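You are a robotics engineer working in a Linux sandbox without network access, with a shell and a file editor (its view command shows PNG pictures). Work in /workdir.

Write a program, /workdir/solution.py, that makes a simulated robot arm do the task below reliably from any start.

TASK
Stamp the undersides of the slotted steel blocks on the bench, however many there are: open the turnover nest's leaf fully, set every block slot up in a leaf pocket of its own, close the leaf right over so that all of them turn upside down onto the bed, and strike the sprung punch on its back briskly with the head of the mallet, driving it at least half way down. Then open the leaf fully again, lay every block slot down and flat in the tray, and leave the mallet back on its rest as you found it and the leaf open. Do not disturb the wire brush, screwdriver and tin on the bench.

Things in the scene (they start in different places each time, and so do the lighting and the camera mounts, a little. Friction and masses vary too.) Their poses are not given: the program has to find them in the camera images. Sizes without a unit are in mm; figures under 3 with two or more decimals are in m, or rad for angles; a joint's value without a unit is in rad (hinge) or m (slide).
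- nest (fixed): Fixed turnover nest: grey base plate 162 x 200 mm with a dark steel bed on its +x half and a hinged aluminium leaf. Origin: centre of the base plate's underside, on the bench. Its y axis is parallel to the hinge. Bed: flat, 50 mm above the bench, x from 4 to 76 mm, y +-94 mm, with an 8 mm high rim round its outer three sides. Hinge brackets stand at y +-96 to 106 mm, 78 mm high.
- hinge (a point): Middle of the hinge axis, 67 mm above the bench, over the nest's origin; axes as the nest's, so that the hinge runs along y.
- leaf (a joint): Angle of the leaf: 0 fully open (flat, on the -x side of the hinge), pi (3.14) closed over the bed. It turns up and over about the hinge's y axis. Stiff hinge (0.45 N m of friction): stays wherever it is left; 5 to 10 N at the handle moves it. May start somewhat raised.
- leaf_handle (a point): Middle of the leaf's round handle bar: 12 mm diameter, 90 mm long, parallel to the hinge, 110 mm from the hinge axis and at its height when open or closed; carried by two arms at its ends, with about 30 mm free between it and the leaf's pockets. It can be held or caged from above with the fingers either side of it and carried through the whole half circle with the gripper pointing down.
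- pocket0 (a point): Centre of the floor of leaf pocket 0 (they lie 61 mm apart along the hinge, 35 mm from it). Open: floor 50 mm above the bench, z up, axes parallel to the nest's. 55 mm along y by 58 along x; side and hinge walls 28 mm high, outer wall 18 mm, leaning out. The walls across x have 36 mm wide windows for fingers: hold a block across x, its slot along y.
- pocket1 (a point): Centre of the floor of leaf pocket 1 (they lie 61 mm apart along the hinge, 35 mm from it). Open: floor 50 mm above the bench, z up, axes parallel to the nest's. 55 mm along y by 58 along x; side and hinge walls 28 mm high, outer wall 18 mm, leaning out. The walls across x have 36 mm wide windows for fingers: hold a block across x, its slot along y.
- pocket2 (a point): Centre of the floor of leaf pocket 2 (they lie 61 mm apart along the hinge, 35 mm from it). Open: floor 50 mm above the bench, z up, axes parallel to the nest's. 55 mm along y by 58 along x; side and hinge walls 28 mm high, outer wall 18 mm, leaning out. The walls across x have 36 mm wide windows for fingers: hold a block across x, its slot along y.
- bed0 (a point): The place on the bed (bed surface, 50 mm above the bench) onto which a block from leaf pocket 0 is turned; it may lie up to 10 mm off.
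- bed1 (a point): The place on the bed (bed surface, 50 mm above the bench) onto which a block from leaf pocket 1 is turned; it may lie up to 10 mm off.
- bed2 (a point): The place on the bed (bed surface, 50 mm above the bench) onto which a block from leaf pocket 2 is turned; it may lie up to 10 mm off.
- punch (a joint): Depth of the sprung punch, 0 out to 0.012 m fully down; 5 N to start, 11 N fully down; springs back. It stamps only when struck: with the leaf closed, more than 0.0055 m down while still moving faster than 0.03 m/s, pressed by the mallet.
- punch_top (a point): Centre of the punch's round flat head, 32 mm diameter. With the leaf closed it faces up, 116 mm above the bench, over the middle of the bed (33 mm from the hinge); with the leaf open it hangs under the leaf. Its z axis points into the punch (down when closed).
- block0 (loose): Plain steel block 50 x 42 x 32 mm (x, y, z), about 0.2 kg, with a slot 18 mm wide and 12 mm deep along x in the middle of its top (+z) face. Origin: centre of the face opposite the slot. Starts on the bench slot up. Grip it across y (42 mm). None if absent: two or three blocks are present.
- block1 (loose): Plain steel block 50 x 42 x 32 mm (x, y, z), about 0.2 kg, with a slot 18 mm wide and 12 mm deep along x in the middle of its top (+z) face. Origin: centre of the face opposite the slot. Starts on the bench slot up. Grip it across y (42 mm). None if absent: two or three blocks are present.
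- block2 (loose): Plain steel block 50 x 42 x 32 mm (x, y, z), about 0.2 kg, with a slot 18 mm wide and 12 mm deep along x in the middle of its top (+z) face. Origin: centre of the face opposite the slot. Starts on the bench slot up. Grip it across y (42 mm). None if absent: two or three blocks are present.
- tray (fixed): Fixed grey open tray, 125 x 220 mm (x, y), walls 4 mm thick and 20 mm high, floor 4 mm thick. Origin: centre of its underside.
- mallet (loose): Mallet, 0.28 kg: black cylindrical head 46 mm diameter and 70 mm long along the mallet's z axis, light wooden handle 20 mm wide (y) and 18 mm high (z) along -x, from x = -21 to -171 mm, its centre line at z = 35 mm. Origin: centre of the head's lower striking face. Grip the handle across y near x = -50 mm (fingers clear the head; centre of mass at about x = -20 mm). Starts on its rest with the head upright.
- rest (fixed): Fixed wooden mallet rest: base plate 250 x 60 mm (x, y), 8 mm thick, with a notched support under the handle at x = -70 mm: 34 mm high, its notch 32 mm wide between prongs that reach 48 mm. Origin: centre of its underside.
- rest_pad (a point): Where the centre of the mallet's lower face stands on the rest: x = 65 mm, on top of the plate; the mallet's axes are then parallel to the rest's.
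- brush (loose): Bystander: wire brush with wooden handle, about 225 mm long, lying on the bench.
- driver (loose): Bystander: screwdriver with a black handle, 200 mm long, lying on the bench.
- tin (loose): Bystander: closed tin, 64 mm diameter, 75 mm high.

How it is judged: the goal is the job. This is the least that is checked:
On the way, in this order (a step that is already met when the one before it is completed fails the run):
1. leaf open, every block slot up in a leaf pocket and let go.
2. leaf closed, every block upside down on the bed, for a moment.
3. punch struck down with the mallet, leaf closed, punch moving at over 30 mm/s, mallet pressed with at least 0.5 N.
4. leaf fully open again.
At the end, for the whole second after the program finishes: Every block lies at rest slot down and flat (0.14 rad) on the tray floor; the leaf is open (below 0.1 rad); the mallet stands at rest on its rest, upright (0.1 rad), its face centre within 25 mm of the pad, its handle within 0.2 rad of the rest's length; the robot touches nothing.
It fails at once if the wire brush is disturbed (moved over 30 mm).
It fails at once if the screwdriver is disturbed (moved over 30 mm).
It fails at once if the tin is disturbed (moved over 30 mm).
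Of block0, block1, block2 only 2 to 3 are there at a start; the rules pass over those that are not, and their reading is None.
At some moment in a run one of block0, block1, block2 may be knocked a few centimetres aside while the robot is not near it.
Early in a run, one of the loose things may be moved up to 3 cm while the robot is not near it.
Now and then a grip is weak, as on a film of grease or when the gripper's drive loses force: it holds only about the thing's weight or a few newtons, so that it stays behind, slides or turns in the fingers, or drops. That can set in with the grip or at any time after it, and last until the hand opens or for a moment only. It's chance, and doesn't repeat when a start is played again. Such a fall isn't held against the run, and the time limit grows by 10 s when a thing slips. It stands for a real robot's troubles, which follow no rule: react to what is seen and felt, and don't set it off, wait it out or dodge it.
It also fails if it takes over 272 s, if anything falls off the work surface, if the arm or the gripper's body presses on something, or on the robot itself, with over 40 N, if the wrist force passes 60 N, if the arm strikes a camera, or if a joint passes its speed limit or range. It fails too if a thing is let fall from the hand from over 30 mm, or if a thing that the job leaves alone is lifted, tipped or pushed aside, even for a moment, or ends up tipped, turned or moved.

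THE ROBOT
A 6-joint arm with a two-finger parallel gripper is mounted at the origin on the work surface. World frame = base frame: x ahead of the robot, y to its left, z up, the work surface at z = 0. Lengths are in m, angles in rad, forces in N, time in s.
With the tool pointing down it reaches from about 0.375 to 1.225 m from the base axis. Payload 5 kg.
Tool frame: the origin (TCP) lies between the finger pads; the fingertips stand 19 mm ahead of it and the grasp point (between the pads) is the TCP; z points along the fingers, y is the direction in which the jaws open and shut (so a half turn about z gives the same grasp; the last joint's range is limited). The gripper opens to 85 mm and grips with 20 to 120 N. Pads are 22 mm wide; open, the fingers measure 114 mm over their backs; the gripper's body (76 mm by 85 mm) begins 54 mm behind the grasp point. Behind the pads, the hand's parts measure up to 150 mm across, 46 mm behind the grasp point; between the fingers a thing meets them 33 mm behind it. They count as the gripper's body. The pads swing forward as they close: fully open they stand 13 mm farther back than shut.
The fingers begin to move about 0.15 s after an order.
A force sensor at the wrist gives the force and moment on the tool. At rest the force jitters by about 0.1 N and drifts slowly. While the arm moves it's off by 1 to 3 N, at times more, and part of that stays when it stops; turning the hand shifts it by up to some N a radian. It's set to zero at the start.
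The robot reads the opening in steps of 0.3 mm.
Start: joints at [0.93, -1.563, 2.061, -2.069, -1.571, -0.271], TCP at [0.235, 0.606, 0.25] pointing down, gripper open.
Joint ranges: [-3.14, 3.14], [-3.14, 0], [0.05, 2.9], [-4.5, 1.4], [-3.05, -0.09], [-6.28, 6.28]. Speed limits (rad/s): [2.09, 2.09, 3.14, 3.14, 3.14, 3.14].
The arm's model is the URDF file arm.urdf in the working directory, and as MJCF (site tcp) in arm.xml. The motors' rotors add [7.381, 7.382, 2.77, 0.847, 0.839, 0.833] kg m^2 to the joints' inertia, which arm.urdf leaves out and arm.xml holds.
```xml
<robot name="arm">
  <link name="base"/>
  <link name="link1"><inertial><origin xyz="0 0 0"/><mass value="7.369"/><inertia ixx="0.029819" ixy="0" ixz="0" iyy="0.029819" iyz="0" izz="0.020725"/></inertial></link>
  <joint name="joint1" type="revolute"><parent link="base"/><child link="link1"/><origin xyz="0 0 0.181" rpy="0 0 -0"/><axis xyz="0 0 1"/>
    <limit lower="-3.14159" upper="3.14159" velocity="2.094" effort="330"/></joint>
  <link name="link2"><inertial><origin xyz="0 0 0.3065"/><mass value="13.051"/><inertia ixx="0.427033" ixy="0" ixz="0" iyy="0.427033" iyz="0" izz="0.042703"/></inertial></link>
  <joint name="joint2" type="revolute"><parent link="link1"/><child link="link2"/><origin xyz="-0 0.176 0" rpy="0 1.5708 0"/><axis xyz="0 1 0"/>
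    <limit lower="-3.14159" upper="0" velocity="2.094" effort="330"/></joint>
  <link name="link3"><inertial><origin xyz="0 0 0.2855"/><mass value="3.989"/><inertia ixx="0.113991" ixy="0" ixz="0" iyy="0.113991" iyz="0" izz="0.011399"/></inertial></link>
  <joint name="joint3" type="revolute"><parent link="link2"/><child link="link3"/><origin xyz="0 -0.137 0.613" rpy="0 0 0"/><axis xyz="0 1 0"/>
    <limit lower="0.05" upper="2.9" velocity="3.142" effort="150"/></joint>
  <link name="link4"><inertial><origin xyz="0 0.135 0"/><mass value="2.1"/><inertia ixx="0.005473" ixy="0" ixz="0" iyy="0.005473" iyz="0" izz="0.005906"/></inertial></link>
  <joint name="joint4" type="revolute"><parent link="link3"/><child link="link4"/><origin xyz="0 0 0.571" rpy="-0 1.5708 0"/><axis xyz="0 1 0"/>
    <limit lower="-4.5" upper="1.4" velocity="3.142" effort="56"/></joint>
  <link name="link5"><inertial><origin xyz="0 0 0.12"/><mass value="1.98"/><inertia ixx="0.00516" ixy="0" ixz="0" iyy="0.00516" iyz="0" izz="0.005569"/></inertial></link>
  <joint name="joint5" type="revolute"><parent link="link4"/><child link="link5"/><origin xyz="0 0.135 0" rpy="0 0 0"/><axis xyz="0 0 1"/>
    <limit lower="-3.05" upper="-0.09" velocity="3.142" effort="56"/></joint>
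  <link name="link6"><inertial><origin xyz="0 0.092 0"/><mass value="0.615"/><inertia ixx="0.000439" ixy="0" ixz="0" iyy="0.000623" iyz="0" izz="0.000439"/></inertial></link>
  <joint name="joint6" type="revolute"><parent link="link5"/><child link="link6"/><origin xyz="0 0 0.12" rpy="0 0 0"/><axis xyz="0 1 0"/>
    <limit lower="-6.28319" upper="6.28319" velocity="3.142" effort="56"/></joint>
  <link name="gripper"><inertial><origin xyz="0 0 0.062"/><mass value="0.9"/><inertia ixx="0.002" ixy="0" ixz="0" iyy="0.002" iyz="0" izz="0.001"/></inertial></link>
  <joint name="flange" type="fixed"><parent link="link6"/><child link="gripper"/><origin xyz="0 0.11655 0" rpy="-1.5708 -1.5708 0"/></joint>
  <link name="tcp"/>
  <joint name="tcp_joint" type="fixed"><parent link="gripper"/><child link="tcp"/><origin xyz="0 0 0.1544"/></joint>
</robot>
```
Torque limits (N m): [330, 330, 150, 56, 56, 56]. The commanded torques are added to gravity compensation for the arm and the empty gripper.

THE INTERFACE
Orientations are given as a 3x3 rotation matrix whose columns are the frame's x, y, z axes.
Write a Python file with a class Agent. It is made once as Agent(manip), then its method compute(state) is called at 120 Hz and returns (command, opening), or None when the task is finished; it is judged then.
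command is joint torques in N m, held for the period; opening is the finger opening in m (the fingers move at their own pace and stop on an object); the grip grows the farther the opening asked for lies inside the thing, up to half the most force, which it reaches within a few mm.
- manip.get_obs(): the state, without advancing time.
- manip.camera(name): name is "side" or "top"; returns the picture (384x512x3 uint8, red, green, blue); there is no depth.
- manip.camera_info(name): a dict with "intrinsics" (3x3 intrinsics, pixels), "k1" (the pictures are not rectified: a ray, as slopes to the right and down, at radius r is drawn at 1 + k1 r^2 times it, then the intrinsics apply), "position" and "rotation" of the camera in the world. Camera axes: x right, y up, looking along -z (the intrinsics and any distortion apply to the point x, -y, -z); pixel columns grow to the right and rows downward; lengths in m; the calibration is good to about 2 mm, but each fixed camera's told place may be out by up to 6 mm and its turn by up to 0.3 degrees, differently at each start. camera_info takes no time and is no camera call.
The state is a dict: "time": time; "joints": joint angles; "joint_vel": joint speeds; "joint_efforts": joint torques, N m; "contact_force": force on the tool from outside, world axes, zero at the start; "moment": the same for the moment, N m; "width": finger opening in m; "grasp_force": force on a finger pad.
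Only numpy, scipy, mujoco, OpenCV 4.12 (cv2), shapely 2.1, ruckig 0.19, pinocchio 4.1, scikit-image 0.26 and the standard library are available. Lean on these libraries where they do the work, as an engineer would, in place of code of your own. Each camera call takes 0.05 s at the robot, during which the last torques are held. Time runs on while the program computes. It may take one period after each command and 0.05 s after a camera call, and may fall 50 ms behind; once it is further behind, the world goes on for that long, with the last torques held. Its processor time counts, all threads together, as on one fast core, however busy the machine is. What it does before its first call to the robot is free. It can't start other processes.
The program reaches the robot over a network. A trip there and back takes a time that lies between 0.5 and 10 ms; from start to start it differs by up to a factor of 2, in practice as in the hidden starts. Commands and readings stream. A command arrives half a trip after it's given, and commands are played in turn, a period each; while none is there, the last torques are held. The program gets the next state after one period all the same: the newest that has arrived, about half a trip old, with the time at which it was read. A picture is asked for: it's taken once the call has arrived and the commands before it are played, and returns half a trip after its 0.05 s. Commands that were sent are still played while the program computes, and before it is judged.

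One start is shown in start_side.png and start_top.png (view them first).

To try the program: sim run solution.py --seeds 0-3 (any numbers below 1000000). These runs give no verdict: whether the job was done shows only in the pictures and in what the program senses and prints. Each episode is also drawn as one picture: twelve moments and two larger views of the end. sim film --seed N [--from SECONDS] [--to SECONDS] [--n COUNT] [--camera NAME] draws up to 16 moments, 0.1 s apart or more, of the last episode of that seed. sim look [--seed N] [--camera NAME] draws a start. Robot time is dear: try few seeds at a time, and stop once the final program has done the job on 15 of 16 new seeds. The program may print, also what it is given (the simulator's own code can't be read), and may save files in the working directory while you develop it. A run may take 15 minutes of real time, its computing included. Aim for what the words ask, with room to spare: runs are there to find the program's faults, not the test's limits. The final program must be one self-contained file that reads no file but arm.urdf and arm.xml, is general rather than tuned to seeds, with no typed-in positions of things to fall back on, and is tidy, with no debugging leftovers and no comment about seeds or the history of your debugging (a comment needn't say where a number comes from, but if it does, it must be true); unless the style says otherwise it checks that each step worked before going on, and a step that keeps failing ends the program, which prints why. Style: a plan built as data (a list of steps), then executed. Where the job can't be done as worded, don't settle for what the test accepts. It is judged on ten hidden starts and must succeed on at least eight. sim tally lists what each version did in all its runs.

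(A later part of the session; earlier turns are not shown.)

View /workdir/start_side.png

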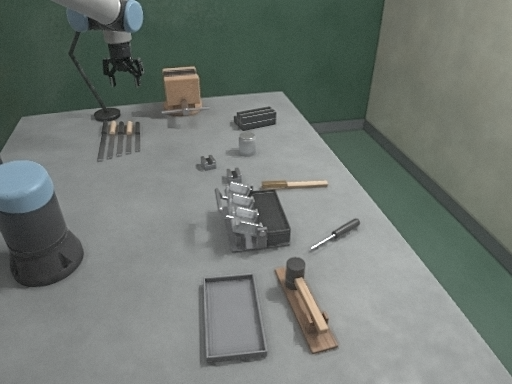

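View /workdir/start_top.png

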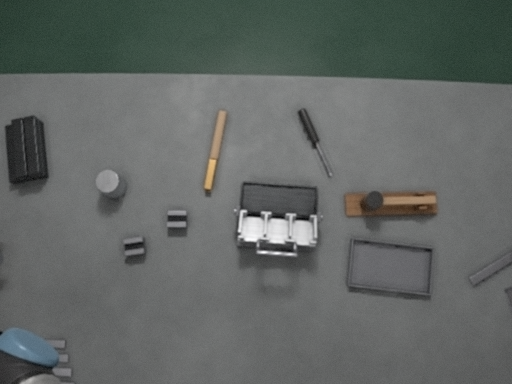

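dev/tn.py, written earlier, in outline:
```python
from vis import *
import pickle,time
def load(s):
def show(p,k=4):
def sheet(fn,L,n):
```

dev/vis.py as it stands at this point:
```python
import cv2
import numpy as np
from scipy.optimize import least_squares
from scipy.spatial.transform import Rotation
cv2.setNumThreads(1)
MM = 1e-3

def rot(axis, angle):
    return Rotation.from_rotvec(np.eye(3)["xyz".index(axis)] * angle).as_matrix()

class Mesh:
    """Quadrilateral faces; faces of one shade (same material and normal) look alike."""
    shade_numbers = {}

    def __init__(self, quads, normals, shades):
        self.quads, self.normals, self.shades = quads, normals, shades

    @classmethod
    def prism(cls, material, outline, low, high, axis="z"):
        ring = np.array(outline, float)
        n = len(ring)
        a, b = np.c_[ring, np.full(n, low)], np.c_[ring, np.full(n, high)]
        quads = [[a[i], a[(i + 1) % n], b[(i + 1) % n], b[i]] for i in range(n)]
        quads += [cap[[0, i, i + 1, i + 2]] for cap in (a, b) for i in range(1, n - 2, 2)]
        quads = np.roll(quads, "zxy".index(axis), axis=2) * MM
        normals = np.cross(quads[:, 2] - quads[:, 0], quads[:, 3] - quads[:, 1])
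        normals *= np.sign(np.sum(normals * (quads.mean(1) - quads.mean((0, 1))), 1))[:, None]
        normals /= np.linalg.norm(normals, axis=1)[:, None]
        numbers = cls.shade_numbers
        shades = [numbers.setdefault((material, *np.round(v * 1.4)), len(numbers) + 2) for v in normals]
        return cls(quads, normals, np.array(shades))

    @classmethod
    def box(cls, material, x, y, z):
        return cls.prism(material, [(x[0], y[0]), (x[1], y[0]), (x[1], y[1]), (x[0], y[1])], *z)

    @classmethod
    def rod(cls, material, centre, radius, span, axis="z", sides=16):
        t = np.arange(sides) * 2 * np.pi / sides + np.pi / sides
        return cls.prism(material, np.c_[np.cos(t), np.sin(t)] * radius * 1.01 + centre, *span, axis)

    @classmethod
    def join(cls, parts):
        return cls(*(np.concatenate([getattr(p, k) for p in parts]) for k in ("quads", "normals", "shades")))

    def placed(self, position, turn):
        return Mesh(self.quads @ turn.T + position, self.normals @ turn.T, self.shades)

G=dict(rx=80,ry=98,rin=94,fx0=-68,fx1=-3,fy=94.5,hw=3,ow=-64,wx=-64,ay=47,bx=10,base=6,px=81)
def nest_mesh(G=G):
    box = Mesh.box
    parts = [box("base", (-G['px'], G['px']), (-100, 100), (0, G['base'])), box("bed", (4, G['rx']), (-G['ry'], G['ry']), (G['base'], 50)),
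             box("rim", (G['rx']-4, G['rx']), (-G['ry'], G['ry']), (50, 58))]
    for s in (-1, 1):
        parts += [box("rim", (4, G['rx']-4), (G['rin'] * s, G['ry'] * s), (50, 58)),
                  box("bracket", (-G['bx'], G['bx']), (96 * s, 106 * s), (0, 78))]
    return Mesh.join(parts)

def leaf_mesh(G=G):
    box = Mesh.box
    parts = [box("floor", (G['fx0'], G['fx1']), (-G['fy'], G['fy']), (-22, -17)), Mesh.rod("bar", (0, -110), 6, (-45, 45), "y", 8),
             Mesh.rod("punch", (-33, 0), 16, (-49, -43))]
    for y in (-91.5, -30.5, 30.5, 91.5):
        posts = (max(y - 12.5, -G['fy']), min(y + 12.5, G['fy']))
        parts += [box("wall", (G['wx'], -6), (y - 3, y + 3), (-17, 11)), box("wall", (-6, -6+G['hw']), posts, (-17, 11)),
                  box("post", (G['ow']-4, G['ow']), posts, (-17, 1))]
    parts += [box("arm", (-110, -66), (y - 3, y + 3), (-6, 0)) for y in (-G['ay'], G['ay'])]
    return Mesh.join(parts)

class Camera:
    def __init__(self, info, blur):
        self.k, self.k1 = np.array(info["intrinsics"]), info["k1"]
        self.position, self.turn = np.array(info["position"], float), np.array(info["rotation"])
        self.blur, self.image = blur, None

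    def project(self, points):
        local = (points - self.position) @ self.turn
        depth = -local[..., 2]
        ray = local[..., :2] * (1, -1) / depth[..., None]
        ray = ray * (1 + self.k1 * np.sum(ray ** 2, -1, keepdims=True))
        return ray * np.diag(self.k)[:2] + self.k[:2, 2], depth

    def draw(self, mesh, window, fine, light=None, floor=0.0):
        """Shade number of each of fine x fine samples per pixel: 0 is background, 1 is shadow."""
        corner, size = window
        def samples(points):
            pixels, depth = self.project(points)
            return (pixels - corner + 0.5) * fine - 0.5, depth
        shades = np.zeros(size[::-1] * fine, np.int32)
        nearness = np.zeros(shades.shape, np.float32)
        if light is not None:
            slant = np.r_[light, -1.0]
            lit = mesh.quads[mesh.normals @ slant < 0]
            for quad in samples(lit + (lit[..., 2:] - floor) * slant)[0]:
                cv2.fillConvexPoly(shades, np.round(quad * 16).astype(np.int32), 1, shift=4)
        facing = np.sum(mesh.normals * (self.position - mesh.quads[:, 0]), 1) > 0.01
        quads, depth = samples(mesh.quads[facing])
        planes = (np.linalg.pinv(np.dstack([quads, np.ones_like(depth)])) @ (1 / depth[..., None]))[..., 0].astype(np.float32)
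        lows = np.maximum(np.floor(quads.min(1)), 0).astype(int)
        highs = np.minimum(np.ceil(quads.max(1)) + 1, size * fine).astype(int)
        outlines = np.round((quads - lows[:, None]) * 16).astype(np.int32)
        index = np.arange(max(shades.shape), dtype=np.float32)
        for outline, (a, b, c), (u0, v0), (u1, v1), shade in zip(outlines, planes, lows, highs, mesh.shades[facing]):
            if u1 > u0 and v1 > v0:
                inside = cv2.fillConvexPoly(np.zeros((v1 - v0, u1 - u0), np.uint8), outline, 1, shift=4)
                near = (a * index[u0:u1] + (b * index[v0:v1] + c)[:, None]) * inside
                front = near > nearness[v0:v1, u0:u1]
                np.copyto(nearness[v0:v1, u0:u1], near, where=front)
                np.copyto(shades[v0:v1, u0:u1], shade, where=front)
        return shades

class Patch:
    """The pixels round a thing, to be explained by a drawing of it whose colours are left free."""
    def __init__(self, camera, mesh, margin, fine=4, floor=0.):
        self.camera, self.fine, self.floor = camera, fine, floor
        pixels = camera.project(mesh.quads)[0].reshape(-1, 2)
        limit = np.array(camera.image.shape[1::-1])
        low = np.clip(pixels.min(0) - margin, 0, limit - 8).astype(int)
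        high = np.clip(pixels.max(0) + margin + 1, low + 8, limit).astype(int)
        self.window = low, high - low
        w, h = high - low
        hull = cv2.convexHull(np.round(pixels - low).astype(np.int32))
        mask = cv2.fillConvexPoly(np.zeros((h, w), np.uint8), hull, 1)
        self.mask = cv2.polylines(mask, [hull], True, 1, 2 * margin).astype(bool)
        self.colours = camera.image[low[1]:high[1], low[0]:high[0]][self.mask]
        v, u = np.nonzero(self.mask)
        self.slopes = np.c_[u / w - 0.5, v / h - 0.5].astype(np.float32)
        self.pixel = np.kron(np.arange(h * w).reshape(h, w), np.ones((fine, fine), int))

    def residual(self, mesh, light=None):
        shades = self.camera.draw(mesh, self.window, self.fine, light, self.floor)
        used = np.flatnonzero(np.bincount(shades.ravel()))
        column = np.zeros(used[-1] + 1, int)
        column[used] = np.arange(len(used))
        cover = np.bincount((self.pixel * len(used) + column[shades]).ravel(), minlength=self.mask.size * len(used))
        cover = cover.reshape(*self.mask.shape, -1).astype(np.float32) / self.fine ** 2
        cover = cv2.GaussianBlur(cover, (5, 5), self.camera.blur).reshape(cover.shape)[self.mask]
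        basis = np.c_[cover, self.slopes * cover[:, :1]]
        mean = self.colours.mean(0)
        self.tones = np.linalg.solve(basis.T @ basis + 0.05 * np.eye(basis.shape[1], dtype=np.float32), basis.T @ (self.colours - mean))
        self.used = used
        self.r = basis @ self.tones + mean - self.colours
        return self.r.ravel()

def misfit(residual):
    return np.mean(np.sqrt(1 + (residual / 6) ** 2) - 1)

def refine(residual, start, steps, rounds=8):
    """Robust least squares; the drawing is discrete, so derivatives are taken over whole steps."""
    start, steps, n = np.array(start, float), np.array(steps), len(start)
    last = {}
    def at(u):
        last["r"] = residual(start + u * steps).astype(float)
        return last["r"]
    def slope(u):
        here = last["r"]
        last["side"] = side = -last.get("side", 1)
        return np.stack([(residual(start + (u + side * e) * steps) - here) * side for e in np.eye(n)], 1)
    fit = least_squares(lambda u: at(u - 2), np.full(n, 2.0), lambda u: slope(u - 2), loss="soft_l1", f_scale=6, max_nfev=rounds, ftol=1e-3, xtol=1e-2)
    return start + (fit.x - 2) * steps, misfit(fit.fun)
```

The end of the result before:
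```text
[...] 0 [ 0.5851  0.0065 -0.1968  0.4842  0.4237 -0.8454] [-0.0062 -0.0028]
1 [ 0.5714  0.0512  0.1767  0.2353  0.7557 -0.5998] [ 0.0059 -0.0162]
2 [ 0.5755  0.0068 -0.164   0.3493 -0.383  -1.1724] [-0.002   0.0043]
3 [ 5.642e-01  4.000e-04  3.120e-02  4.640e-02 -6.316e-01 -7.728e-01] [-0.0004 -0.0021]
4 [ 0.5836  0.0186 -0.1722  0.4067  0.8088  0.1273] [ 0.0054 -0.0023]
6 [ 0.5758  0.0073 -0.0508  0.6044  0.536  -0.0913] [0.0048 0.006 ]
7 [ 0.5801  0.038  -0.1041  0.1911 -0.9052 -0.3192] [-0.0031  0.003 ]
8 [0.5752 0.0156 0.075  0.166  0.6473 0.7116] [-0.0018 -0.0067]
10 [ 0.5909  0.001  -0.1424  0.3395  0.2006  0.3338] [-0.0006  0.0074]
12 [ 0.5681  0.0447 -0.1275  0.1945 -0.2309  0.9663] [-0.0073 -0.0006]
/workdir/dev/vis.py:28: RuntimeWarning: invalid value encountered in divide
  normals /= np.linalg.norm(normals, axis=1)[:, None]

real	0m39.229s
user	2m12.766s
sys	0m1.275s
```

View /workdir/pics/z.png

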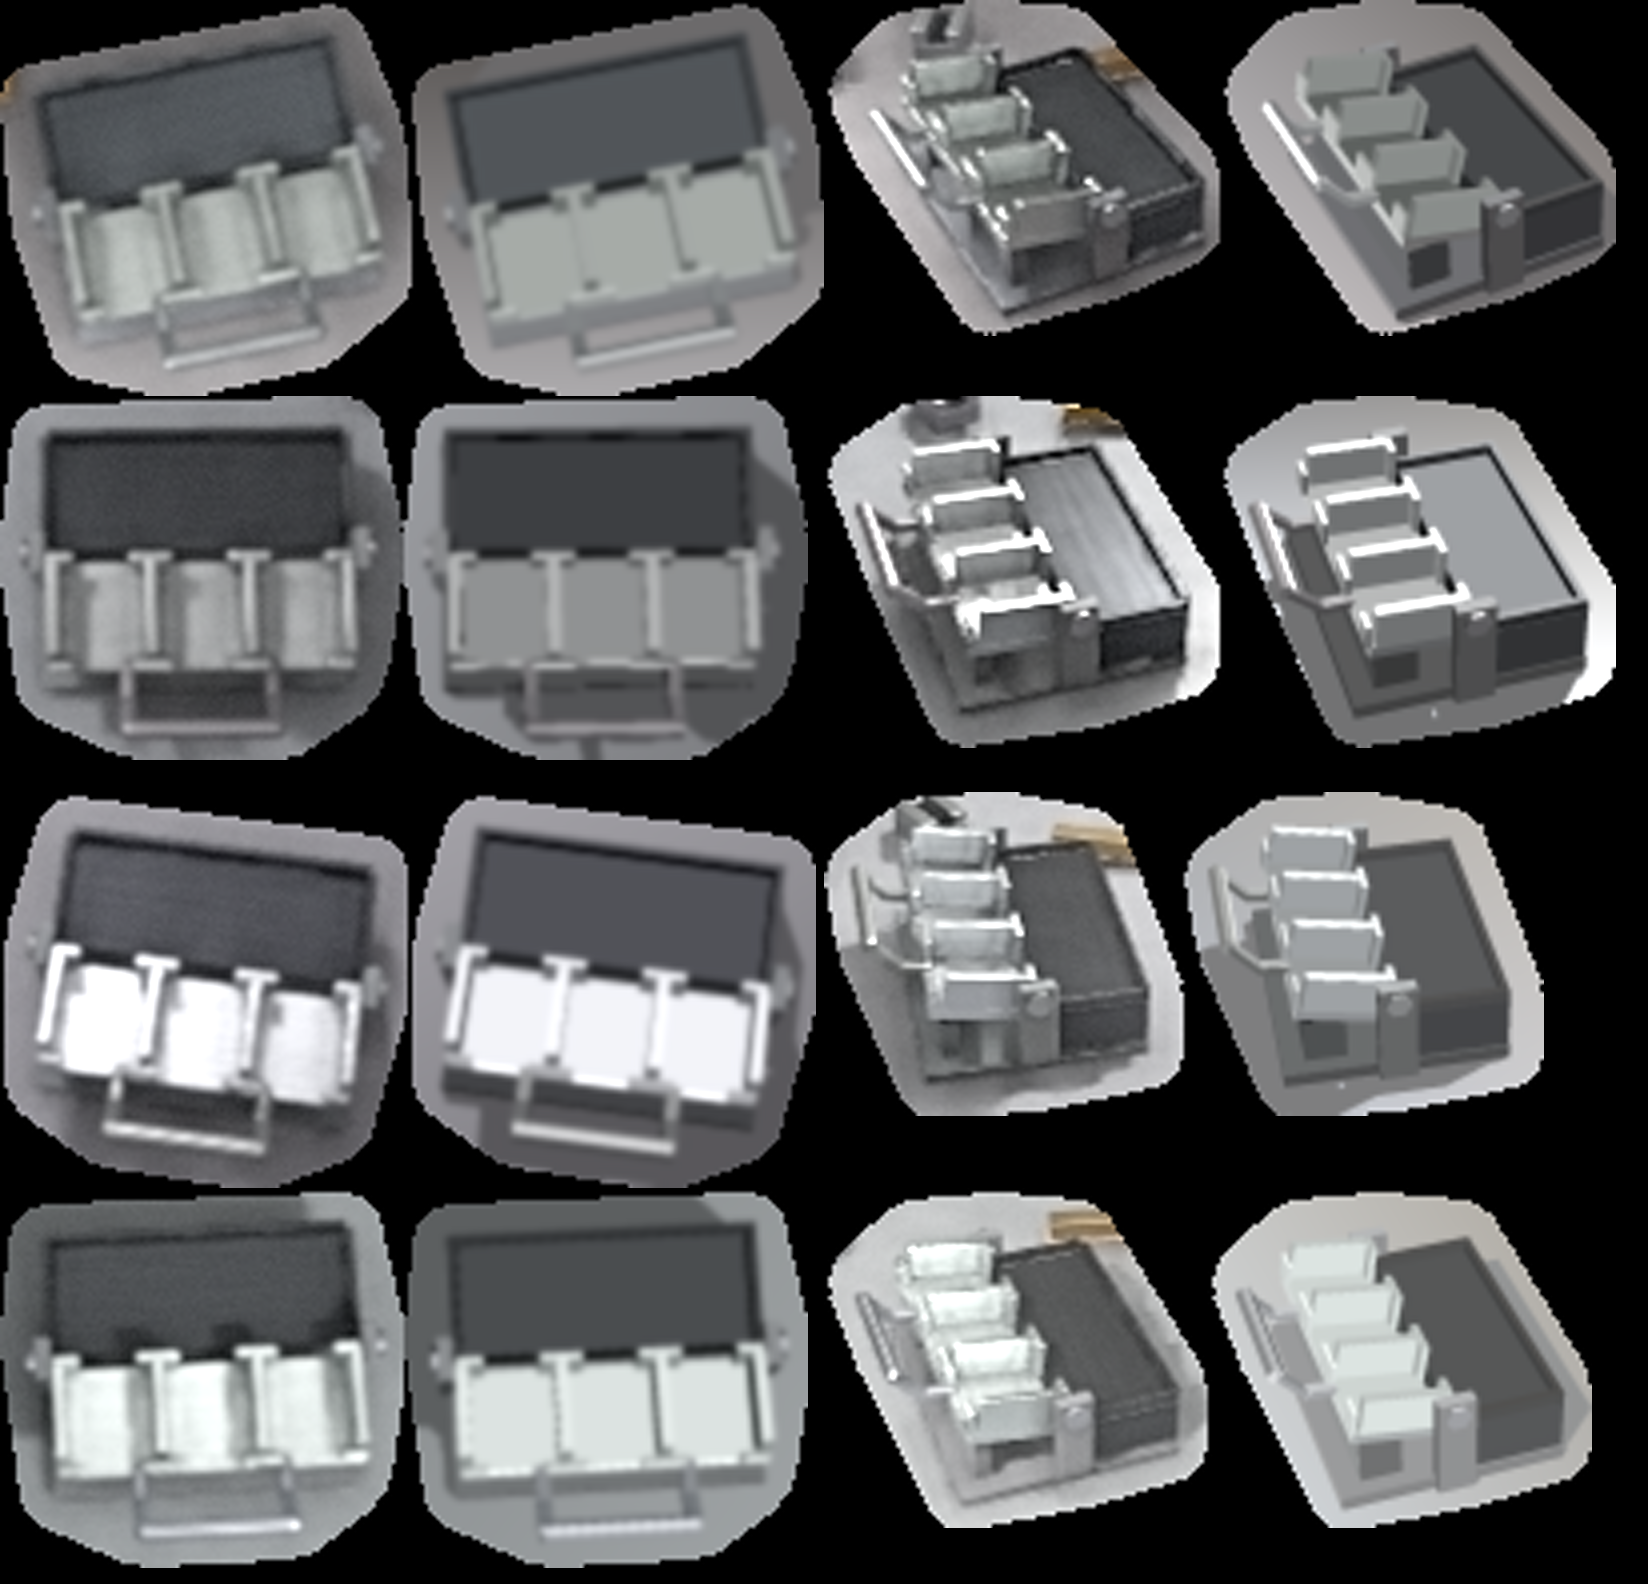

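```bash
cd /workdir; python - <<'E'
s=open('dev/vis.py').read()
a=s.index('G=dict'); b=s.index('class Camera')
s=s[:a]+'''
def nest_mesh():
    box = Mesh.box
    parts = [box("base", (-81, 81), (-100, 100), (0, 9)), box("bed", (4, 80.5), (-97.5, 97.5), (9, 50)),
             box("rim", (75.5, 80.5), (-97.5, 97.5), (50, 58)), box("stop", (-63, -37), (-86, 86), (9, 42))]
    for s in (-1, 1):
        parts += [box("rim", (4, 75.5), (92 * s, 97.5 * s), (50, 58)),
                  box("bracket", (-13, 13), (96 * s, 106 * s), (0, 78)),
                  Mesh.rod("pin", (67, 0), 9, (106 * s, 109 * s), "y", 6)]
    return Mesh.join(parts)


def leaf_mesh():
    """The open leaf, about its hinge."""
    box = Mesh.box
    parts = [box("floor", (-67.5, -2), (-94.5, 94.5), (-25, -17)),
             Mesh.rod("bar", (0, -110), 6, (-48, 48), "y", 6), Mesh.rod("punch", (-33, 0), 16, (-49, -43))]
    for y in (-91.5, -30.5, 30.5, 91.5):
        posts = max(y - 13, -94.5), min(y + 13, 94.5)
        parts += [box("wall", (-64, -6), (y - 3.5, y + 3.5), (-17, 11)), box("wall", (-6, -1), posts, (-17, 11)),
                  box("post", (-70, -67), posts, (-17, 1))]
    for y in (-45, 45):
        parts += [box("arm", (-87, -66), (y - 4.5, y + 4.5), (-21, -15)),
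                  Mesh.prism("arm", [(-21, -87), (-15, -87), (3, -110), (-3, -110)], y - 4.5, y + 4.5, "y")]
    return Mesh.join(parts)


def block_mesh():
    """A block, slot up, about its centre."""
    box = Mesh.box
    return Mesh.join([box("steel", (-25, 25), (-21, -9), (-16, 16)), box("steel", (-25, 25), (9, 21), (-16, 16)),
                      box("steel", (-25, 25), (-9, 9), (-16, 3)), box("slot", (-24.5, 24.5), (-9.5, 9.5), (3, 4))])


def tray_mesh():
    box = Mesh.box
    parts = [box("tray floor", (-58.5, 58.5), (-106, 106), (0, 4))]
    for s in (-1, 1):
        parts += [box("tray", (58.5 * s, 62.5 * s), (-110, 110), (0, 20)),
                  box("tray", (-58.5, 58.5), (106 * s, 110 * s), (0, 20))]
    return Mesh.join(parts)


def rest_mesh():
    box = Mesh.box
    return Mesh.join([box("plate", (-125, 125), (-30, 30), (0, 8)), box("notch", (-78, -62), (-16, 16), (8, 34)),
                      box("notch", (-78, -62), (16, 22), (8, 48)), box("notch", (-78, -62), (-22, -16), (8, 48))])


def mallet_mesh():
    return Mesh.join([Mesh.rod("head", (0, 0), 23, (0, 70)), Mesh.box("handle", (-171, -21), (-10, 10), (26, 44))])


NEST, LEAF, BLOCK, TRAY, REST, MALLET = (
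    make() for make in (nest_mesh, leaf_mesh, block_mesh, tray_mesh, rest_mesh, mallet_mesh))


'''+s[b:]
s=s.replace('''    def draw(self''','''    def plan_view(self, height, centre, half, yaw=0.0, cell=CELL):
        """The picture laid on a level plane: rows run along x, columns along y."""
        x, y = np.meshgrid(*(np.arange(-round(h / cell), round(h / cell) + 1) * cell for h in half), indexing="ij")
        points = np.dstack([x, y, np.full_like(x, height)]) @ rot("z", yaw).T + (centre[0], centre[1], 0)
        pixels = self.project(points)[0].astype(np.float32)
        return cv2.remap(self.image, pixels, None, cv2.INTER_LINEAR, borderMode=cv2.BORDER_REPLICATE)

    def draw(self''').replace("MM = 1e-3","MM = 1e-3\nCELL = 2.5 * MM")
s+='''

def brightness(view):
    return np.log(view.mean(2) + 8)

def woodiness(view):
    return np.log((view[..., 0] + 8) / (view[..., 2] + 8))

def ridges(view):
    light = brightness(view)
    return np.abs(light - cv2.GaussianBlur(light, (0, 0), 2.0))

def search(camera, height, centre, reach, yaws, contrasts, cap, count=1, apart=0.04):
    """Best places (score, x, y, yaw) for a pattern. Each contrast names a filter and two rectangles
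    (x0, x1, y0, y1 in mm), the first of which should read higher; the weakest ones count most."""
    pad = int(np.abs([c[1:] for c in contrasts]).max() * MM / CELL) + 3
    view = camera.plan_view(height, centre, (reach + pad * CELL,) * 2)
    n = len(view)
    layers = {c[0]: c[0](view) for c in contrasts}
    found = []
    for yaw in yaws:
        warp = cv2.getRotationMatrix2D((n // 2, n // 2), np.degrees(yaw), 1)
        sums = {key: cv2.integral(cv2.warpAffine(layer, warp, (n, n), flags=cv2.INTER_LINEAR | cv2.WARP_INVERSE_MAP,
                borderMode=cv2.BORDER_REPLICATE), sdepth=cv2.CV_32F) for key, layer in layers.items()}
        def mean(key, rectangle):
            a, b, c, d = np.round(np.array(rectangle) * MM / CELL + 0.5 + pad).astype(int)
            s, m = sums[key], n - 2 * pad
            return (s[b:b + m, d:d + m] - s[a:a + m, d:d + m] - s[b:b + m, c:c + m] + s[a:a + m, c:c + m]) / ((b - a) * (d - c)).item()
        values = np.array([mean(key, high) - mean(key, low) for key, high, low in contrasts])
        score = 0.5 * (values.min(0) + np.minimum(values, cap).mean(0))
        for _ in range(count):
            _, best, _, spot = cv2.minMaxLoc(score)
            offset = (np.array(spot[::-1]) + pad - n // 2) * CELL
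            found.append((best, *(centre[:2] + rot("z", yaw)[:2, :2] @ offset), yaw))
            cv2.circle(score, spot, int(apart / CELL), -9, -1)
    places = []
    for place in sorted(found, reverse=True):
        if all(np.hypot(place[1] - p[1], place[2] - p[2]) > apart for p in places):
            places.append(place)
    return np.array(places[:count])

NEST_PATTERN = [(brightness, (83, 91, y, y + 60), (74, 80, y, y + 60)) for y in (-90, -30, 30)] + [
    (brightness, (25, 75, 101, 109), (25, 75, 91, 97)), (brightness, (25, 75, -109, -101), (25, 75, -97, -91))] + [
    (brightness, (-50, 0, y - 5, y + 5), (20, 70, y - 10, y + 10)) for y in (-90, -30, 30, 90)]
BLOCK_PATTERN = [(brightness, (x, x + 22, y, y + 9), (x, x + 22, -5, 5)) for x in (-22, 0) for y in (-20, 11)] + [
    (brightness, (x, x + 8, -5, 5), (-20, 20, -5, 5)) for x in (-38, 30)]
TRAY_PATTERN = [(ridges, (x - 5, x + 5, y, y + 100), (-40, 40, -85, 85)) for x in (-60, 60) for y in (-100, 0)] + [
    (ridges, (-55, 55, y - 5, y + 5), (-40, 40, -85, 85)) for y in (-107, 107)]
REST_PATTERN = [(woodiness, (x, x + 110, y, y + 12), (x, x + 110, out, out + 12)) for x in (-120, 10) for y, out in ((-28, -46), (16, 34))] + [
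    (woodiness, (x, x + 12, -25, 25), (out, out + 12, -25, 25)) for x, out in ((-122, -145), (110, 130))]
MALLET_PATTERN = [(woodiness, (x, x + 45, -7, 7), (-14, 14, -14, 14)) for x in (-165, -120, -75)] + [
    (brightness, (x, x + 65, -7, 7), (x, x + 65, y, y + 8)) for x in (-165, -100) for y in (-22, 14)] + [
    (brightness, (-50, -30, -7, 7), (-16, 16, -14, 14))]
'''
open('dev/vis.py','w').write(s)
E
cat > dev/tc.py <<'E'
from tn import *
np.set_printoptions(precision=3,suppress=True,linewidth=200)
c=np.array([.6,0.]); out=[]
for s in range(24):
    top,side=load(s); t=time.process_time()
    full=np.radians(np.arange(0,360,4)); half=np.radians(np.arange(-90,90,4))
    n=search(top,.058,c,.3,full,NEST_PATTERN,.4,2,.1)
    b=search(top,.028,c,.5,np.radians(np.arange(0,180,10)),BLOCK_PATTERN,.6,6)
    tr=search(top,.015,c,.5,half,TRAY_PATTERN,.05,2,.1)
    r=search(top,.008,c,.5,half+np.pi/2,REST_PATTERN,.6,2,.1)
    m=search(top,.065,r[0,1:3],.15,full,MALLET_PATTERN,.6,2,.1)
    print(s,n[0],n[1,0].round(2),'|',tr[0],tr[1,0].round(3),'|',r[0],r[1,0].round(2),'|',m[0],m[1,0].round(2),round(time.process_time()-t,2))
    print('    ',*[x[:3] for x in b])
E
OMP_NUM_THREADS=1 python dev/tc.py
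```

```text
0 [0.345 0.585 0.005 6.144] 0.16 | [ 0.033  0.604 -0.321  0.105] 0.024 | [ 0.404  0.45  -0.295  1.676] 0.12 | [ 0.371  0.444 -0.24   1.676] 0.3 1.04
     [0.552 0.6   0.261] [0.498 0.494 0.372] [0.473 0.672 0.195] [0.421 0.197 0.566] [0.402 0.716 0.177] [ 0.401  0.579 -0.057]
1 [0.356 0.571 0.05  0.209] 0.14 | [ 0.053  0.453 -0.277  0.105] 0.029 | [ 0.301  0.615 -0.288  1.536] 0.1 | [ 0.411  0.619 -0.228  1.466] 0.4 0.96
     [0.621 0.506 0.374] [0.616 0.546 0.277] [0.478 0.431 0.268] [ 0.323  0.634 -0.337] [0.317 0.576 0.049] [0.305 0.573 0.13 ]
2 [0.385 0.578 0.008 6.144] 0.16 | [ 0.059  0.61  -0.295  0.035] 0.033 | [ 0.408  0.447 -0.281  1.606] 0.13 | [ 0.414  0.445 -0.218  1.606] 0.4 0.91
     [0.54  0.455 0.241] [0.494 0.581 0.254] [0.481 0.827 0.158] [0.462 0.672 0.203] [0.421 0.77  0.175] [ 0.381  0.799 -0.109]
3 [0.448 0.565 0.    0.07 ] 0.18 | [ 0.054  0.595 -0.291 -0.105] 0.028 | [ 0.356  0.455 -0.297  1.676] 0.11 | [ 0.42   0.45  -0.232  1.606] 0.34 0.88
     [0.798 0.557 0.25 ] [0.651 0.505 0.37 ] [0.597 0.435 0.248] [ 0.502  0.821 -0.102] [0.492 0.707 0.184] [ 0.478  0.65  -0.341]
4 [0.364 0.677 0.007 3.002] 0.2 | [ 0.056  0.449 -0.291 -0.105] 0.024 | [ 0.317  0.612 -0.28   1.676] 0.1 | [ 0.36   0.6   -0.219  1.676] 0.23 0.91
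     [0.784 0.568 0.27 ] [0.731 0.43  0.27 ] [ 0.445  0.586 -0.06 ] [0.377 0.595 0.003] [ 0.372  0.851 -0.094] [0.345 0.593 0.073]
5 [0.448 0.669 0.026 3.002] 0.16 | [0.042 0.546 0.213 0.733] 0.031 | [ 0.331  0.451 -0.3    1.676] 0.1 | [ 0.377  0.444 -0.238  1.676] 0.37 0.87
     [0.601 0.589 0.256] [0.553 0.536 0.364] [0.543 0.432 0.247] [0.386 0.776 0.117] [0.385 0.615 0.119] [ 0.383  0.467 -0.291]
6 [0.326 0.573 0.009 6.213] 0.23 | [ 0.047  0.621 -0.304  0.035] 0.021 | [ 0.304  0.45  -0.295  1.676] 0.09 | [ 0.356  0.443 -0.233  1.676] 0.3 0.83
     [0.745 0.515 0.379] [0.718 0.441 0.265] [0.681 0.551 0.245] [ 0.289  0.436 -0.36 ] [ 0.267  0.867 -0.113] [ 0.264  0.571 -0.051]
7 [0.505 0.578 0.037 6.213] 0.25 | [ 0.051  0.61  -0.308 -0.105] 0.05 | [ 0.34   0.445 -0.283  1.606] 0.11 | [ 0.452  0.44  -0.218  1.606] 0.27 0.83
     [0.875 0.497 0.374] [0.837 0.567 0.251] [0.755 0.452 0.239] [0.52  0.668 0.171] [ 0.514  0.664 -0.219] [0.474 0.5   0.066]
8 [0.402 0.66  0.024 3.281] 0.29 | [ 0.067  0.62  -0.291 -0.105] 0.032 | [ 0.33   0.437 -0.307  1.466] 0.11 | [ 0.38   0.446 -0.245  1.466] 0.32 0.82
     [0.741 0.496 0.374] [0.696 0.447 0.253] [ 0.473  0.646 -0.393] [ 0.45   0.455 -0.354] [ 0.445  0.603 -0.071] [ 0.442  0.415 -0.36 ]
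9 [0.392 0.599 0.01  0.14 ] 0.16 | [ 0.027  0.456 -0.284  0.105] 0.024 | [ 0.293  0.612 -0.282  1.606] 0.1 | [ 0.39   0.612 -0.22   1.536] 0.37 0.86
     [0.663 0.57  0.257] [0.638 0.455 0.266] [0.544 0.514 0.36 ] [0.499 0.522 0.406] [0.413 0.715 0.15 ] [ 0.401  0.634 -0.379]
10 [0.342 0.59  0.001 6.144] 0.14 | [ 0.043  0.446 -0.3    0.105] 0.021 | [ 0.351  0.605 -0.283  1.606] 0.11 | [ 0.417  0.605 -0.22   1.536] 0.36 0.92
     [0.529 0.426 0.268] [0.516 0.588 0.263] [ 0.39   0.627 -0.334] [0.325 0.192 0.567] [0.312 0.613 0.074] [ 0.297  0.585 -0.065]
11 [ 0.39   0.641 -0.001  2.932] 0.24 | [ 0.069  0.442 -0.29  -0.035] 0.03 | [ 0.352  0.619 -0.305  1.676] 0.11 | [ 0.427  0.615 -0.24   1.606] 0.33 0.9
     [0.798 0.45  0.245] [0.747 0.483 0.363] [0.744 0.568 0.256] [ 0.493  0.639 -0.296] [ 0.463  0.558 -0.071] [ 0.419  0.605 -0.364]
12 [0.315 0.645 0.034 3.072] 0.28 | [0.042 0.521 0.211 0.524] 0.036 | [ 0.296  0.616 -0.275  1.676] 0.09 | [ 0.36   0.612 -0.212  1.606] 0.2 0.91
     [0.68  0.433 0.271] [0.652 0.494 0.387] [ 0.61   0.6   -0.333] [0.609 0.582 0.254] [ 0.602  0.44  -0.372] [ 0.544  0.482 -0.37 ]
13 [0.353 0.675 0.032 3.002] 0.16 | [ 0.034  0.531  0.251 -0.105] 0.034 | [ 0.293  0.61  -0.282  1.606] 0.09 | [ 0.39   0.612 -0.222  1.536] 0.34 0.95
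     [0.515 0.5   0.355] [0.471 0.469 0.256] [0.442 0.706 0.184] [0.433 0.587 0.249] [0.407 0.502 0.401] [0.359 0.669 0.204]
14 [0.354 0.588 0.013 0.14 ] 0.24 | [ 0.072  0.605 -0.273  0.035] 0.035 | [ 0.303  0.448 -0.303  1.676] 0.11 | [ 0.377  0.44  -0.243  1.676] 0.27 0.98
     [0.741 0.505 0.375] [0.715 0.572 0.272] [0.714 0.44  0.273] [ 0.684  0.511 -0.026] [0.62  0.588 0.01 ] [ 0.615  0.84  -0.09 ]
15 [0.282 0.582 0.037 6.074] 0.2 | [ 0.074  0.604 -0.274  0.105] 0.037 | [ 0.241  0.452 -0.283  1.606] 0.07 | [ 0.317  0.448 -0.22   1.606] 0.25 0.87
     [0.578 0.508 0.076] [0.528 0.518 0.377] [0.521 0.558 0.282] [0.513 0.424 0.279] [0.44  0.502 0.028] [ 0.428  0.574 -0.028]
16 [0.359 0.648 0.002 3.072] 0.23 | [ 0.031  0.432 -0.287 -0.035] 0.03 | [ 0.298  0.619 -0.306  1.536] 0.09 | [ 0.361  0.626 -0.241  1.466] 0.21 0.86
     [0.778 0.506 0.386] [0.731 0.415 0.272] [0.676 0.578 0.247] [ 0.535  0.602 -0.36 ] [ 0.527  0.465 -0.402] [ 0.502  0.399 -0.399]
17 [0.388 0.665 0.003 3.072] 0.16 | [ 0.036  0.602 -0.29  -0.035] 0.018 | [ 0.265  0.445 -0.278  1.466] 0.09 | [ 0.36   0.45  -0.215  1.536] 0.35 0.93
     [0.47  0.534 0.369] [0.459 0.548 0.252] [0.431 0.428 0.257] [ 0.366  0.461 -0.335] [0.353 0.666 0.144] [0.325 0.52  0.406]
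18 [0.35  0.569 0.03  6.144] 0.17 | [ 0.054  0.464 -0.298 -0.175] 0.02 | [ 0.31   0.605 -0.285  1.606] 0.1 | [ 0.37   0.605 -0.222  1.536] 0.29 0.95
     [0.788 0.515 0.385] [0.605 0.444 0.259] [0.432 0.573 0.038] [ 0.389  0.524 -0.275] [ 0.359  0.402 -0.282] [ 0.345  0.515 -0.353]
19 [0.28  0.579 0.045 6.074] 0.16 | [ 0.053  0.603 -0.285 -0.035] 0.036 | [ 0.278  0.456 -0.284  1.676] 0.08 | [ 0.194  0.45  -0.227  1.676] 0.19 0.91
     [0.536 0.59  0.285] [0.516 0.453 0.278] [0.51  0.51  0.395] [ 0.508  0.597 -0.183] [ 0.499  0.445 -0.34 ] [ 0.486  0.642 -0.183]
20 [0.342 0.645 0.01  3.142] 0.23 | [ 0.062  0.617 -0.293 -0.035] 0.02 | [ 0.23   0.45  -0.297  1.536] 0.09 | [ 0.355  0.452 -0.232  1.536] 0.24 0.9
     [0.669 0.418 0.244] [0.601 0.481 0.36 ] [0.465 0.532 0.115] [ 0.416  0.469 -0.293] [ 0.415  0.58  -0.07 ] [ 0.397  0.467 -0.343]
21 [0.363 0.592 0.032 6.074] 0.26 | [ 0.055  0.613 -0.285 -0.105] 0.039 | [ 0.37   0.445 -0.288  1.606] 0.11 | [ 0.383  0.44  -0.228  1.606] 0.26 0.91
     [0.572 0.583 0.259] [0.524 0.515 0.058] [ 0.497  0.669 -0.262] [0.496 0.508 0.017] [0.494 0.603 0.097] [0.476 0.463 0.252]
22 [ 0.386  0.573 -0.002  0.07 ] 0.25 | [ 0.066  0.602 -0.31  -0.035] 0.029 | [ 0.354  0.448 -0.298  1.606] 0.11 | [ 0.375  0.444 -0.42   4.677] 0.37 0.92
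     [0.676 0.46  0.263] [0.623 0.493 0.357] [0.515 0.488 0.014] [0.499 0.649 0.169] [0.483 0.55  0.234] [ 0.483  0.488 -0.028]
23 [0.404 0.582 0.024 6.074] 0.29 | [ 0.081  0.442 -0.311  0.105] 0.032 | [ 0.288  0.6   -0.293  1.536] 0.1 | [ 0.377  0.604 -0.233  1.466] 0.27 0.9
     [0.715 0.501 0.016] [0.709 0.573 0.255] [0.664 0.452 0.261] [0.65  0.508 0.056] [ 0.597  0.575 -0.042] [0.574 0.595 0.082]
```

```bash
cd /workdir; python - <<'E'
s=open('dev/vis.py').read()
s=s[:s.index('def brightness')]+'''
def brightness(view):
    return np.log(view.mean(2) + 8)

def woodiness(view):
    return np.log((view[..., 0] + 8) / (view[..., 2] + 8))

def detail(layer):
    return layer - cv2.GaussianBlur(layer, (0, 0), 4.0)

def ridges(layer):
    return np.sqrt(np.abs(layer - cv2.GaussianBlur(layer, (0, 0), 2.0)) + 0.005)

class Pattern:
    """A rough look of a thing from above: rectangles (tone, x0, x1, y0, y1 in mm) at one height."""
    def __init__(self, height, period, step, reading, rectangles, enhance=np.asarray):
        self.height, self.reading, self.enhance = height, reading, enhance
        self.yaws = np.arange(0, period - 1e-6, np.radians(step))
        self.templates = [self.paint(rectangles, yaw) for yaw in self.yaws]

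    def paint(self, rectangles, yaw, fine=4):
        corners = np.array([[(x0, y0), (x1, y0), (x1, y1), (x0, y1)] for _, x0, x1, y0, y1 in rectangles])
        corners = corners @ rot("z", yaw)[:2, :2].T * MM / CELL
        low = np.floor(corners.min((0, 1))).astype(int) - 4
        size = np.ceil(corners.max((0, 1))).astype(int) + 5 - low
        canvas = np.zeros(size * fine, np.float32)
        for (tone, *_), outline in zip(rectangles, (corners - low + 0.5) * fine - 0.5):
            cv2.fillConvexPoly(canvas, np.round(outline[:, ::-1]).astype(np.int32), tone)
        canvas = cv2.resize(canvas, tuple(size[::-1]), interpolation=cv2.INTER_AREA)
        return self.enhance(cv2.GaussianBlur(canvas, (0, 0), 0.9)), -low

    def search(self, camera, centre, half, count=1, apart=0.04, floor=0.0):
        """The best matches as rows of x, y, yaw, correlation."""
        layer = self.enhance(self.reading(camera.plan_view(floor + self.height, centre, half)))
        scores = np.full((len(self.yaws), *layer.shape), -1, np.float32)
        for score, (template, (row, column)) in zip(scores, self.templates):
            match = cv2.matchTemplate(layer, template, cv2.TM_CCOEFF_NORMED)
            score[row:row + match.shape[0], column:column + match.shape[1]] = match
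        best, places = scores.max(0), []
        for _ in range(count):
            _, score, _, (column, row) = cv2.minMaxLoc(best)
            offset = (np.array([row, column]) - np.array(layer.shape) // 2) * CELL
            places.append([*(centre[:2] + offset), self.yaws[scores[:, row, column].argmax()], score])
            cv2.circle(best, (column, row), int(apart / CELL), -1, -1)
        return np.array(places)

NEST_LOOK = Pattern(0.058, 2 * np.pi, 5, brightness, [(-0.8, -5, 80, -97, 97), (-0.55, 6, 75, -92, 92), (0.1, -68, -5, -95, 95)]
    + [(0.3, x0, 7, y - w, y + w) for y in (-92, -31, 31, 92) for x0, w in ((-62, 4), (0, 12))], detail)
BLOCK_LOOK = Pattern(0.029, np.pi, 10, brightness, [(-0.2, -28, 28, -24, 24), (0.25, -25, 25, -21, 21), (-0.8, -25, 25, -9, 9)])
TRAY_LOOK = Pattern(0.014, np.pi, 4, brightness, [(-0.3, -63, 63, -111, 111), (0.0, -57, 57, -104, 104)], ridges)
REST_LOOK = Pattern(0.008, np.pi, 5, woodiness, [(1.0, -125, 125, -30, 30)])
MALLET_LOOK = Pattern(0.06, 2 * np.pi, 5, brightness, [(0.5, -171, -21, -10, 10), (-0.5, -21, 21, -21, 21)], detail)
'''
open('dev/vis.py','w').write(s)
E
cat > dev/tc.py <<'E'
from tn import *
np.set_printoptions(precision=3,suppress=True,linewidth=200)
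c=np.array([.6,0.]); out=[]; H=(.35,.6)
for s in range(24):
    top,side=load(s); t=time.process_time()
    n=NEST_LOOK.search(top,c,H,2,.05)
    b=BLOCK_LOOK.search(top,c,H,5)
    tr=TRAY_LOOK.search(top,c,H,2,.1)
    r=REST_LOOK.search(top,c,H,2,.15)
    m=MALLET_LOOK.search(top,r[0],(.25,.25),2,.05)
    print(s,n[0],n[1,3].round(2),'|',tr[0],tr[1,3].round(2),'|',r[0],r[1,3].round(2),'|',m[0],m[1,3].round(2),round(time.process_time()-t,2))
    print('    ',*[x[[0,1,3]] for x in b])
E
OMP_NUM_THREADS=1 python dev/tc.py
```

```text
0 [0.583 0.005 6.109 0.566] 0.39 | [ 0.602 -0.312  0.     0.684] 0.36 | [ 0.45  -0.295  1.658  0.857] 0.79 | [ 0.462 -0.417  4.8    0.648] 0.63 0.43
     [0.595 0.268 0.834] [0.672 0.193 0.771] [0.49  0.378 0.706] [ 0.54  -0.292  0.682] [ 0.54  -0.338  0.663]
1 [0.57  0.05  0.175 0.734] 0.49 | [ 0.455 -0.278  0.14   0.672] 0.4 | [ 0.612 -0.29   1.484  0.822] 0.63 | [ 0.617 -0.23   1.484  0.661] 0.65 0.41
     [0.507 0.375 0.859] [0.545 0.275 0.829] [0.432 0.275 0.687] [ 0.39  -0.258  0.653] [ 0.78  -0.098  0.646]
2 [0.573 0.007 6.109 0.687] 0.47 | [ 0.61  -0.295  0.07   0.746] 0.38 | [ 0.448 -0.28   1.658  0.815] 0.7 | [ 0.44  -0.223  1.658  0.639] 0.62 0.41
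     [0.455 0.245 0.778] [0.677 0.198 0.759] [0.583 0.258 0.729] [0.495 0.007 0.72 ] [0.828 0.158 0.72 ]
3 [0.562 0.    0.    0.628] 0.46 | [ 0.595 -0.292  3.072  0.72 ] 0.46 | [ 0.453 -0.295  1.658  0.854] 0.65 | [ 0.448 -0.237  1.658  0.663] 0.62 0.41
     [0.438 0.253 0.8  ] [0.67  0.188 0.76 ] [0.557 0.25  0.745] [0.823 0.165 0.733] [ 0.535 -0.245  0.713]
4 [0.585 0.018 6.109 0.589] 0.42 | [ 0.448 -0.29   3.072  0.759] 0.37 | [ 0.61  -0.28   1.658  0.875] 0.78 | [ 0.605 -0.22   1.658  0.625] 0.59 0.41
     [0.432 0.268 0.905] [0.568 0.27  0.888] [ 0.838 -0.092  0.724] [ 0.512 -0.212  0.714] [ 0.502 -0.33   0.706]
5 [0.585 0.035 6.196 0.617] 0.4 | [ 0.602 -0.29   0.     0.657] 0.41 | [ 0.45  -0.3    1.658  0.867] 0.64 | [ 0.445 -0.23   1.658  0.678] 0.66 0.41
     [0.59  0.26  0.799] [0.435 0.253 0.77 ] [0.828 0.115 0.702] [0.785 0.118 0.671] [ 0.63  -0.177  0.657]
6 [0.575 0.007 6.196 0.475] 0.36 | [ 0.622 -0.305  0.     0.772] 0.4 | [ 0.45  -0.295  1.658  0.863] 0.65 | [ 0.445 -0.235  1.658  0.657] 0.64 0.4
     [0.552 0.245 0.877] [0.443 0.263 0.835] [0.515 0.38  0.832] [ 0.562 -0.385  0.68 ] [ 0.56  -0.343  0.672]
7 [0.578 0.037 6.196 0.685] 0.48 | [ 0.61  -0.305  0.     0.723] 0.42 | [ 0.443 -0.283  1.571  0.814] 0.69 | [ 0.445 -0.223  1.571  0.637] 0.58 0.4
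     [ 0.542 -0.23   0.777] [ 0.665 -0.385  0.775] [0.497 0.372 0.76 ] [0.453 0.238 0.758] [0.568 0.253 0.757]
8 [0.575 0.015 0.087 0.656] 0.43 | [ 0.622 -0.29   3.072  0.81 ] 0.4 | [ 0.438 -0.305  1.484  0.852] 0.66 | [ 0.427 -0.43   4.625  0.647] 0.6 0.4
     [0.497 0.372 0.885] [0.448 0.247 0.879] [0.675 0.21  0.752] [ 0.457 -0.348  0.691] [ 0.632 -0.393  0.685]
9 [0.595 0.007 0.087 0.668] 0.45 | [ 0.462 -0.28   0.14   0.617] 0.41 | [ 0.61  -0.283  1.658  0.8  ] 0.68 | [ 0.61  -0.408  4.712  0.66 ] 0.64 0.4
     [0.573 0.26  0.774] [0.695 0.16  0.723] [0.46  0.268 0.72 ] [ 0.512 -0.225  0.659] [ 0.52  -0.292  0.657]
10 [0.59  0.003 6.109 0.668] 0.46 | [ 0.448 -0.295  0.14   0.628] 0.36 | [ 0.602 -0.283  1.658  0.822] 0.68 | [ 0.602 -0.223  1.571  0.697] 0.67 0.4
     [0.588 0.265 0.823] [0.427 0.268 0.778] [0.677 0.193 0.681] [ 0.627 -0.325  0.666] [ 0.382 -0.253  0.656]
11 [0.555 0.018 6.109 0.62 ] 0.38 | [ 0.443 -0.29   0.     0.849] 0.4 | [ 0.617 -0.302  1.658  0.829] 0.7 | [ 0.61  -0.23   1.658  0.601] 0.6 0.4
     [0.485 0.362 0.889] [0.568 0.255 0.863] [0.45  0.245 0.861] [ 0.705 -0.128  0.673] [ 0.5   -0.278  0.665]
12 [0.568 0.045 6.196 0.589] 0.45 | [ 0.432 -0.273  0.07   0.622] 0.44 | [ 0.615 -0.275  1.658  0.842] 0.69 | [ 0.608 -0.2    1.658  0.564] 0.54 0.4
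     [0.492 0.375 0.879] [0.43  0.268 0.861] [ 0.455 -0.155  0.805] [0.585 0.25  0.792] [ 0.39  -0.16   0.777]
13 [0.593 0.04  6.196 0.67 ] 0.44 | [ 0.45  -0.285  0.     0.669] 0.4 | [ 0.61  -0.285  1.658  0.828] 0.69 | [ 0.61  -0.225  1.571  0.666] 0.64 0.4
     [0.688 0.195 0.724] [0.59  0.25  0.699] [0.5   0.352 0.689] [ 0.512 -0.23   0.682] [0.828 0.125 0.676]
14 [0.585 0.013 0.175 0.611] 0.44 | [ 0.605 -0.275  0.     0.803] 0.43 | [ 0.448 -0.305  1.658  0.812] 0.65 | [ 0.46  -0.438  4.8    0.628] 0.63 0.4
     [0.505 0.372 0.831] [0.44  0.273 0.809] [0.57  0.273 0.804] [ 0.542 -0.19   0.719] [ 0.66  -0.355  0.715]
15 [0.58  0.037 6.109 0.589] 0.41 | [ 0.602 -0.275  0.14   0.811] 0.47 | [ 0.45  -0.283  1.658  0.8  ] 0.68 | [ 0.45  -0.408  4.712  0.574] 0.53 0.41
     [ 0.622 -0.16   0.723] [0.507 0.065 0.721] [0.425 0.273 0.709] [ 0.833 -0.103  0.703] [0.517 0.365 0.692]
16 [0.575 0.007 6.196 0.657] 0.48 | [ 0.43 -0.3   0.    0.63] 0.44 | [ 0.62  -0.305  1.571  0.799] 0.63 | [ 0.618 -0.207  1.571  0.534] 0.49 0.41
     [0.417 0.268 0.911] [0.58  0.245 0.893] [0.505 0.383 0.881] [0.67  0.19  0.773] [ 0.402 -0.185  0.764]
17 [0.58  0.005 6.196 0.586] 0.37 | [ 0.6   -0.297  0.     0.713] 0.39 | [ 0.448 -0.278  1.484  0.865] 0.65 | [ 0.438 -0.4    4.625  0.691] 0.68 0.41
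     [0.665 0.143 0.798] [0.547 0.253 0.782] [0.43  0.258 0.732] [0.823 0.122 0.69 ] [ 0.535 -0.24   0.688]
18 [0.57  0.033 6.109 0.476] 0.35 | [ 0.462 -0.3    3.002  0.765] 0.38 | [ 0.602 -0.285  1.658  0.798] 0.64 | [ 0.602 -0.215  1.571  0.621] 0.59 0.4
     [0.515 0.388 0.84 ] [0.445 0.263 0.785] [ 0.525 -0.28   0.75 ] [ 0.517 -0.352  0.721] [ 0.402 -0.28   0.68 ]
19 [0.575 0.048 6.109 0.673] 0.5 | [ 0.602 -0.295  0.     0.784] 0.41 | [ 0.457 -0.285  1.745  0.846] 0.68 | [ 0.555 -0.4    4.712  0.417] 0.42 0.4
     [0.507 0.385 0.88 ] [0.453 0.275 0.87 ] [0.59  0.28  0.847] [ 0.635 -0.182  0.758] [ 0.57  -0.18   0.741]
20 [0.565 0.01  0.    0.605] 0.43 | [ 0.617 -0.295  3.072  0.757] 0.39 | [ 0.448 -0.297  1.484  0.826] 0.73 | [ 0.438 -0.43   4.625  0.632] 0.62 0.4
     [0.482 0.36  0.866] [0.42  0.245 0.827] [0.682 0.193 0.703] [ 0.57  -0.39   0.683] [ 0.47  -0.297  0.678]
21 [0.59  0.03  6.109 0.656] 0.44 | [ 0.61  -0.29   3.002  0.724] 0.39 | [ 0.445 -0.29   1.658  0.805] 0.67 | [ 0.445 -0.23   1.571  0.628] 0.59 0.4
     [ 0.657 -0.365  0.744] [ 0.545 -0.288  0.729] [ 0.67  -0.265  0.723] [0.465 0.263 0.693] [ 0.41  -0.01   0.689]
22 [ 0.568 -0.003  0.087  0.626] 0.46 | [ 0.602 -0.315  0.     0.807] 0.44 | [ 0.445 -0.3    1.571  0.798] 0.63 | [ 0.445 -0.24   1.571  0.695] 0.66 0.41
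     [ 0.535 -0.39   0.746] [ 0.535 -0.225  0.742] [ 0.535 -0.268  0.732] [ 0.535 -0.348  0.711] [0.807 0.152 0.688]
23 [0.58  0.02  6.109 0.588] 0.43 | [ 0.445 -0.31   0.07   0.843] 0.4 | [ 0.598 -0.295  1.484  0.838] 0.66 | [ 0.603 -0.222  1.484  0.589] 0.57 0.41
     [0.455 0.25  0.759] [0.57  0.255 0.75 ] [ 0.44  -0.2    0.701] [ 0.5   -0.253  0.67 ] [0.652 0.223 0.67 ]
```

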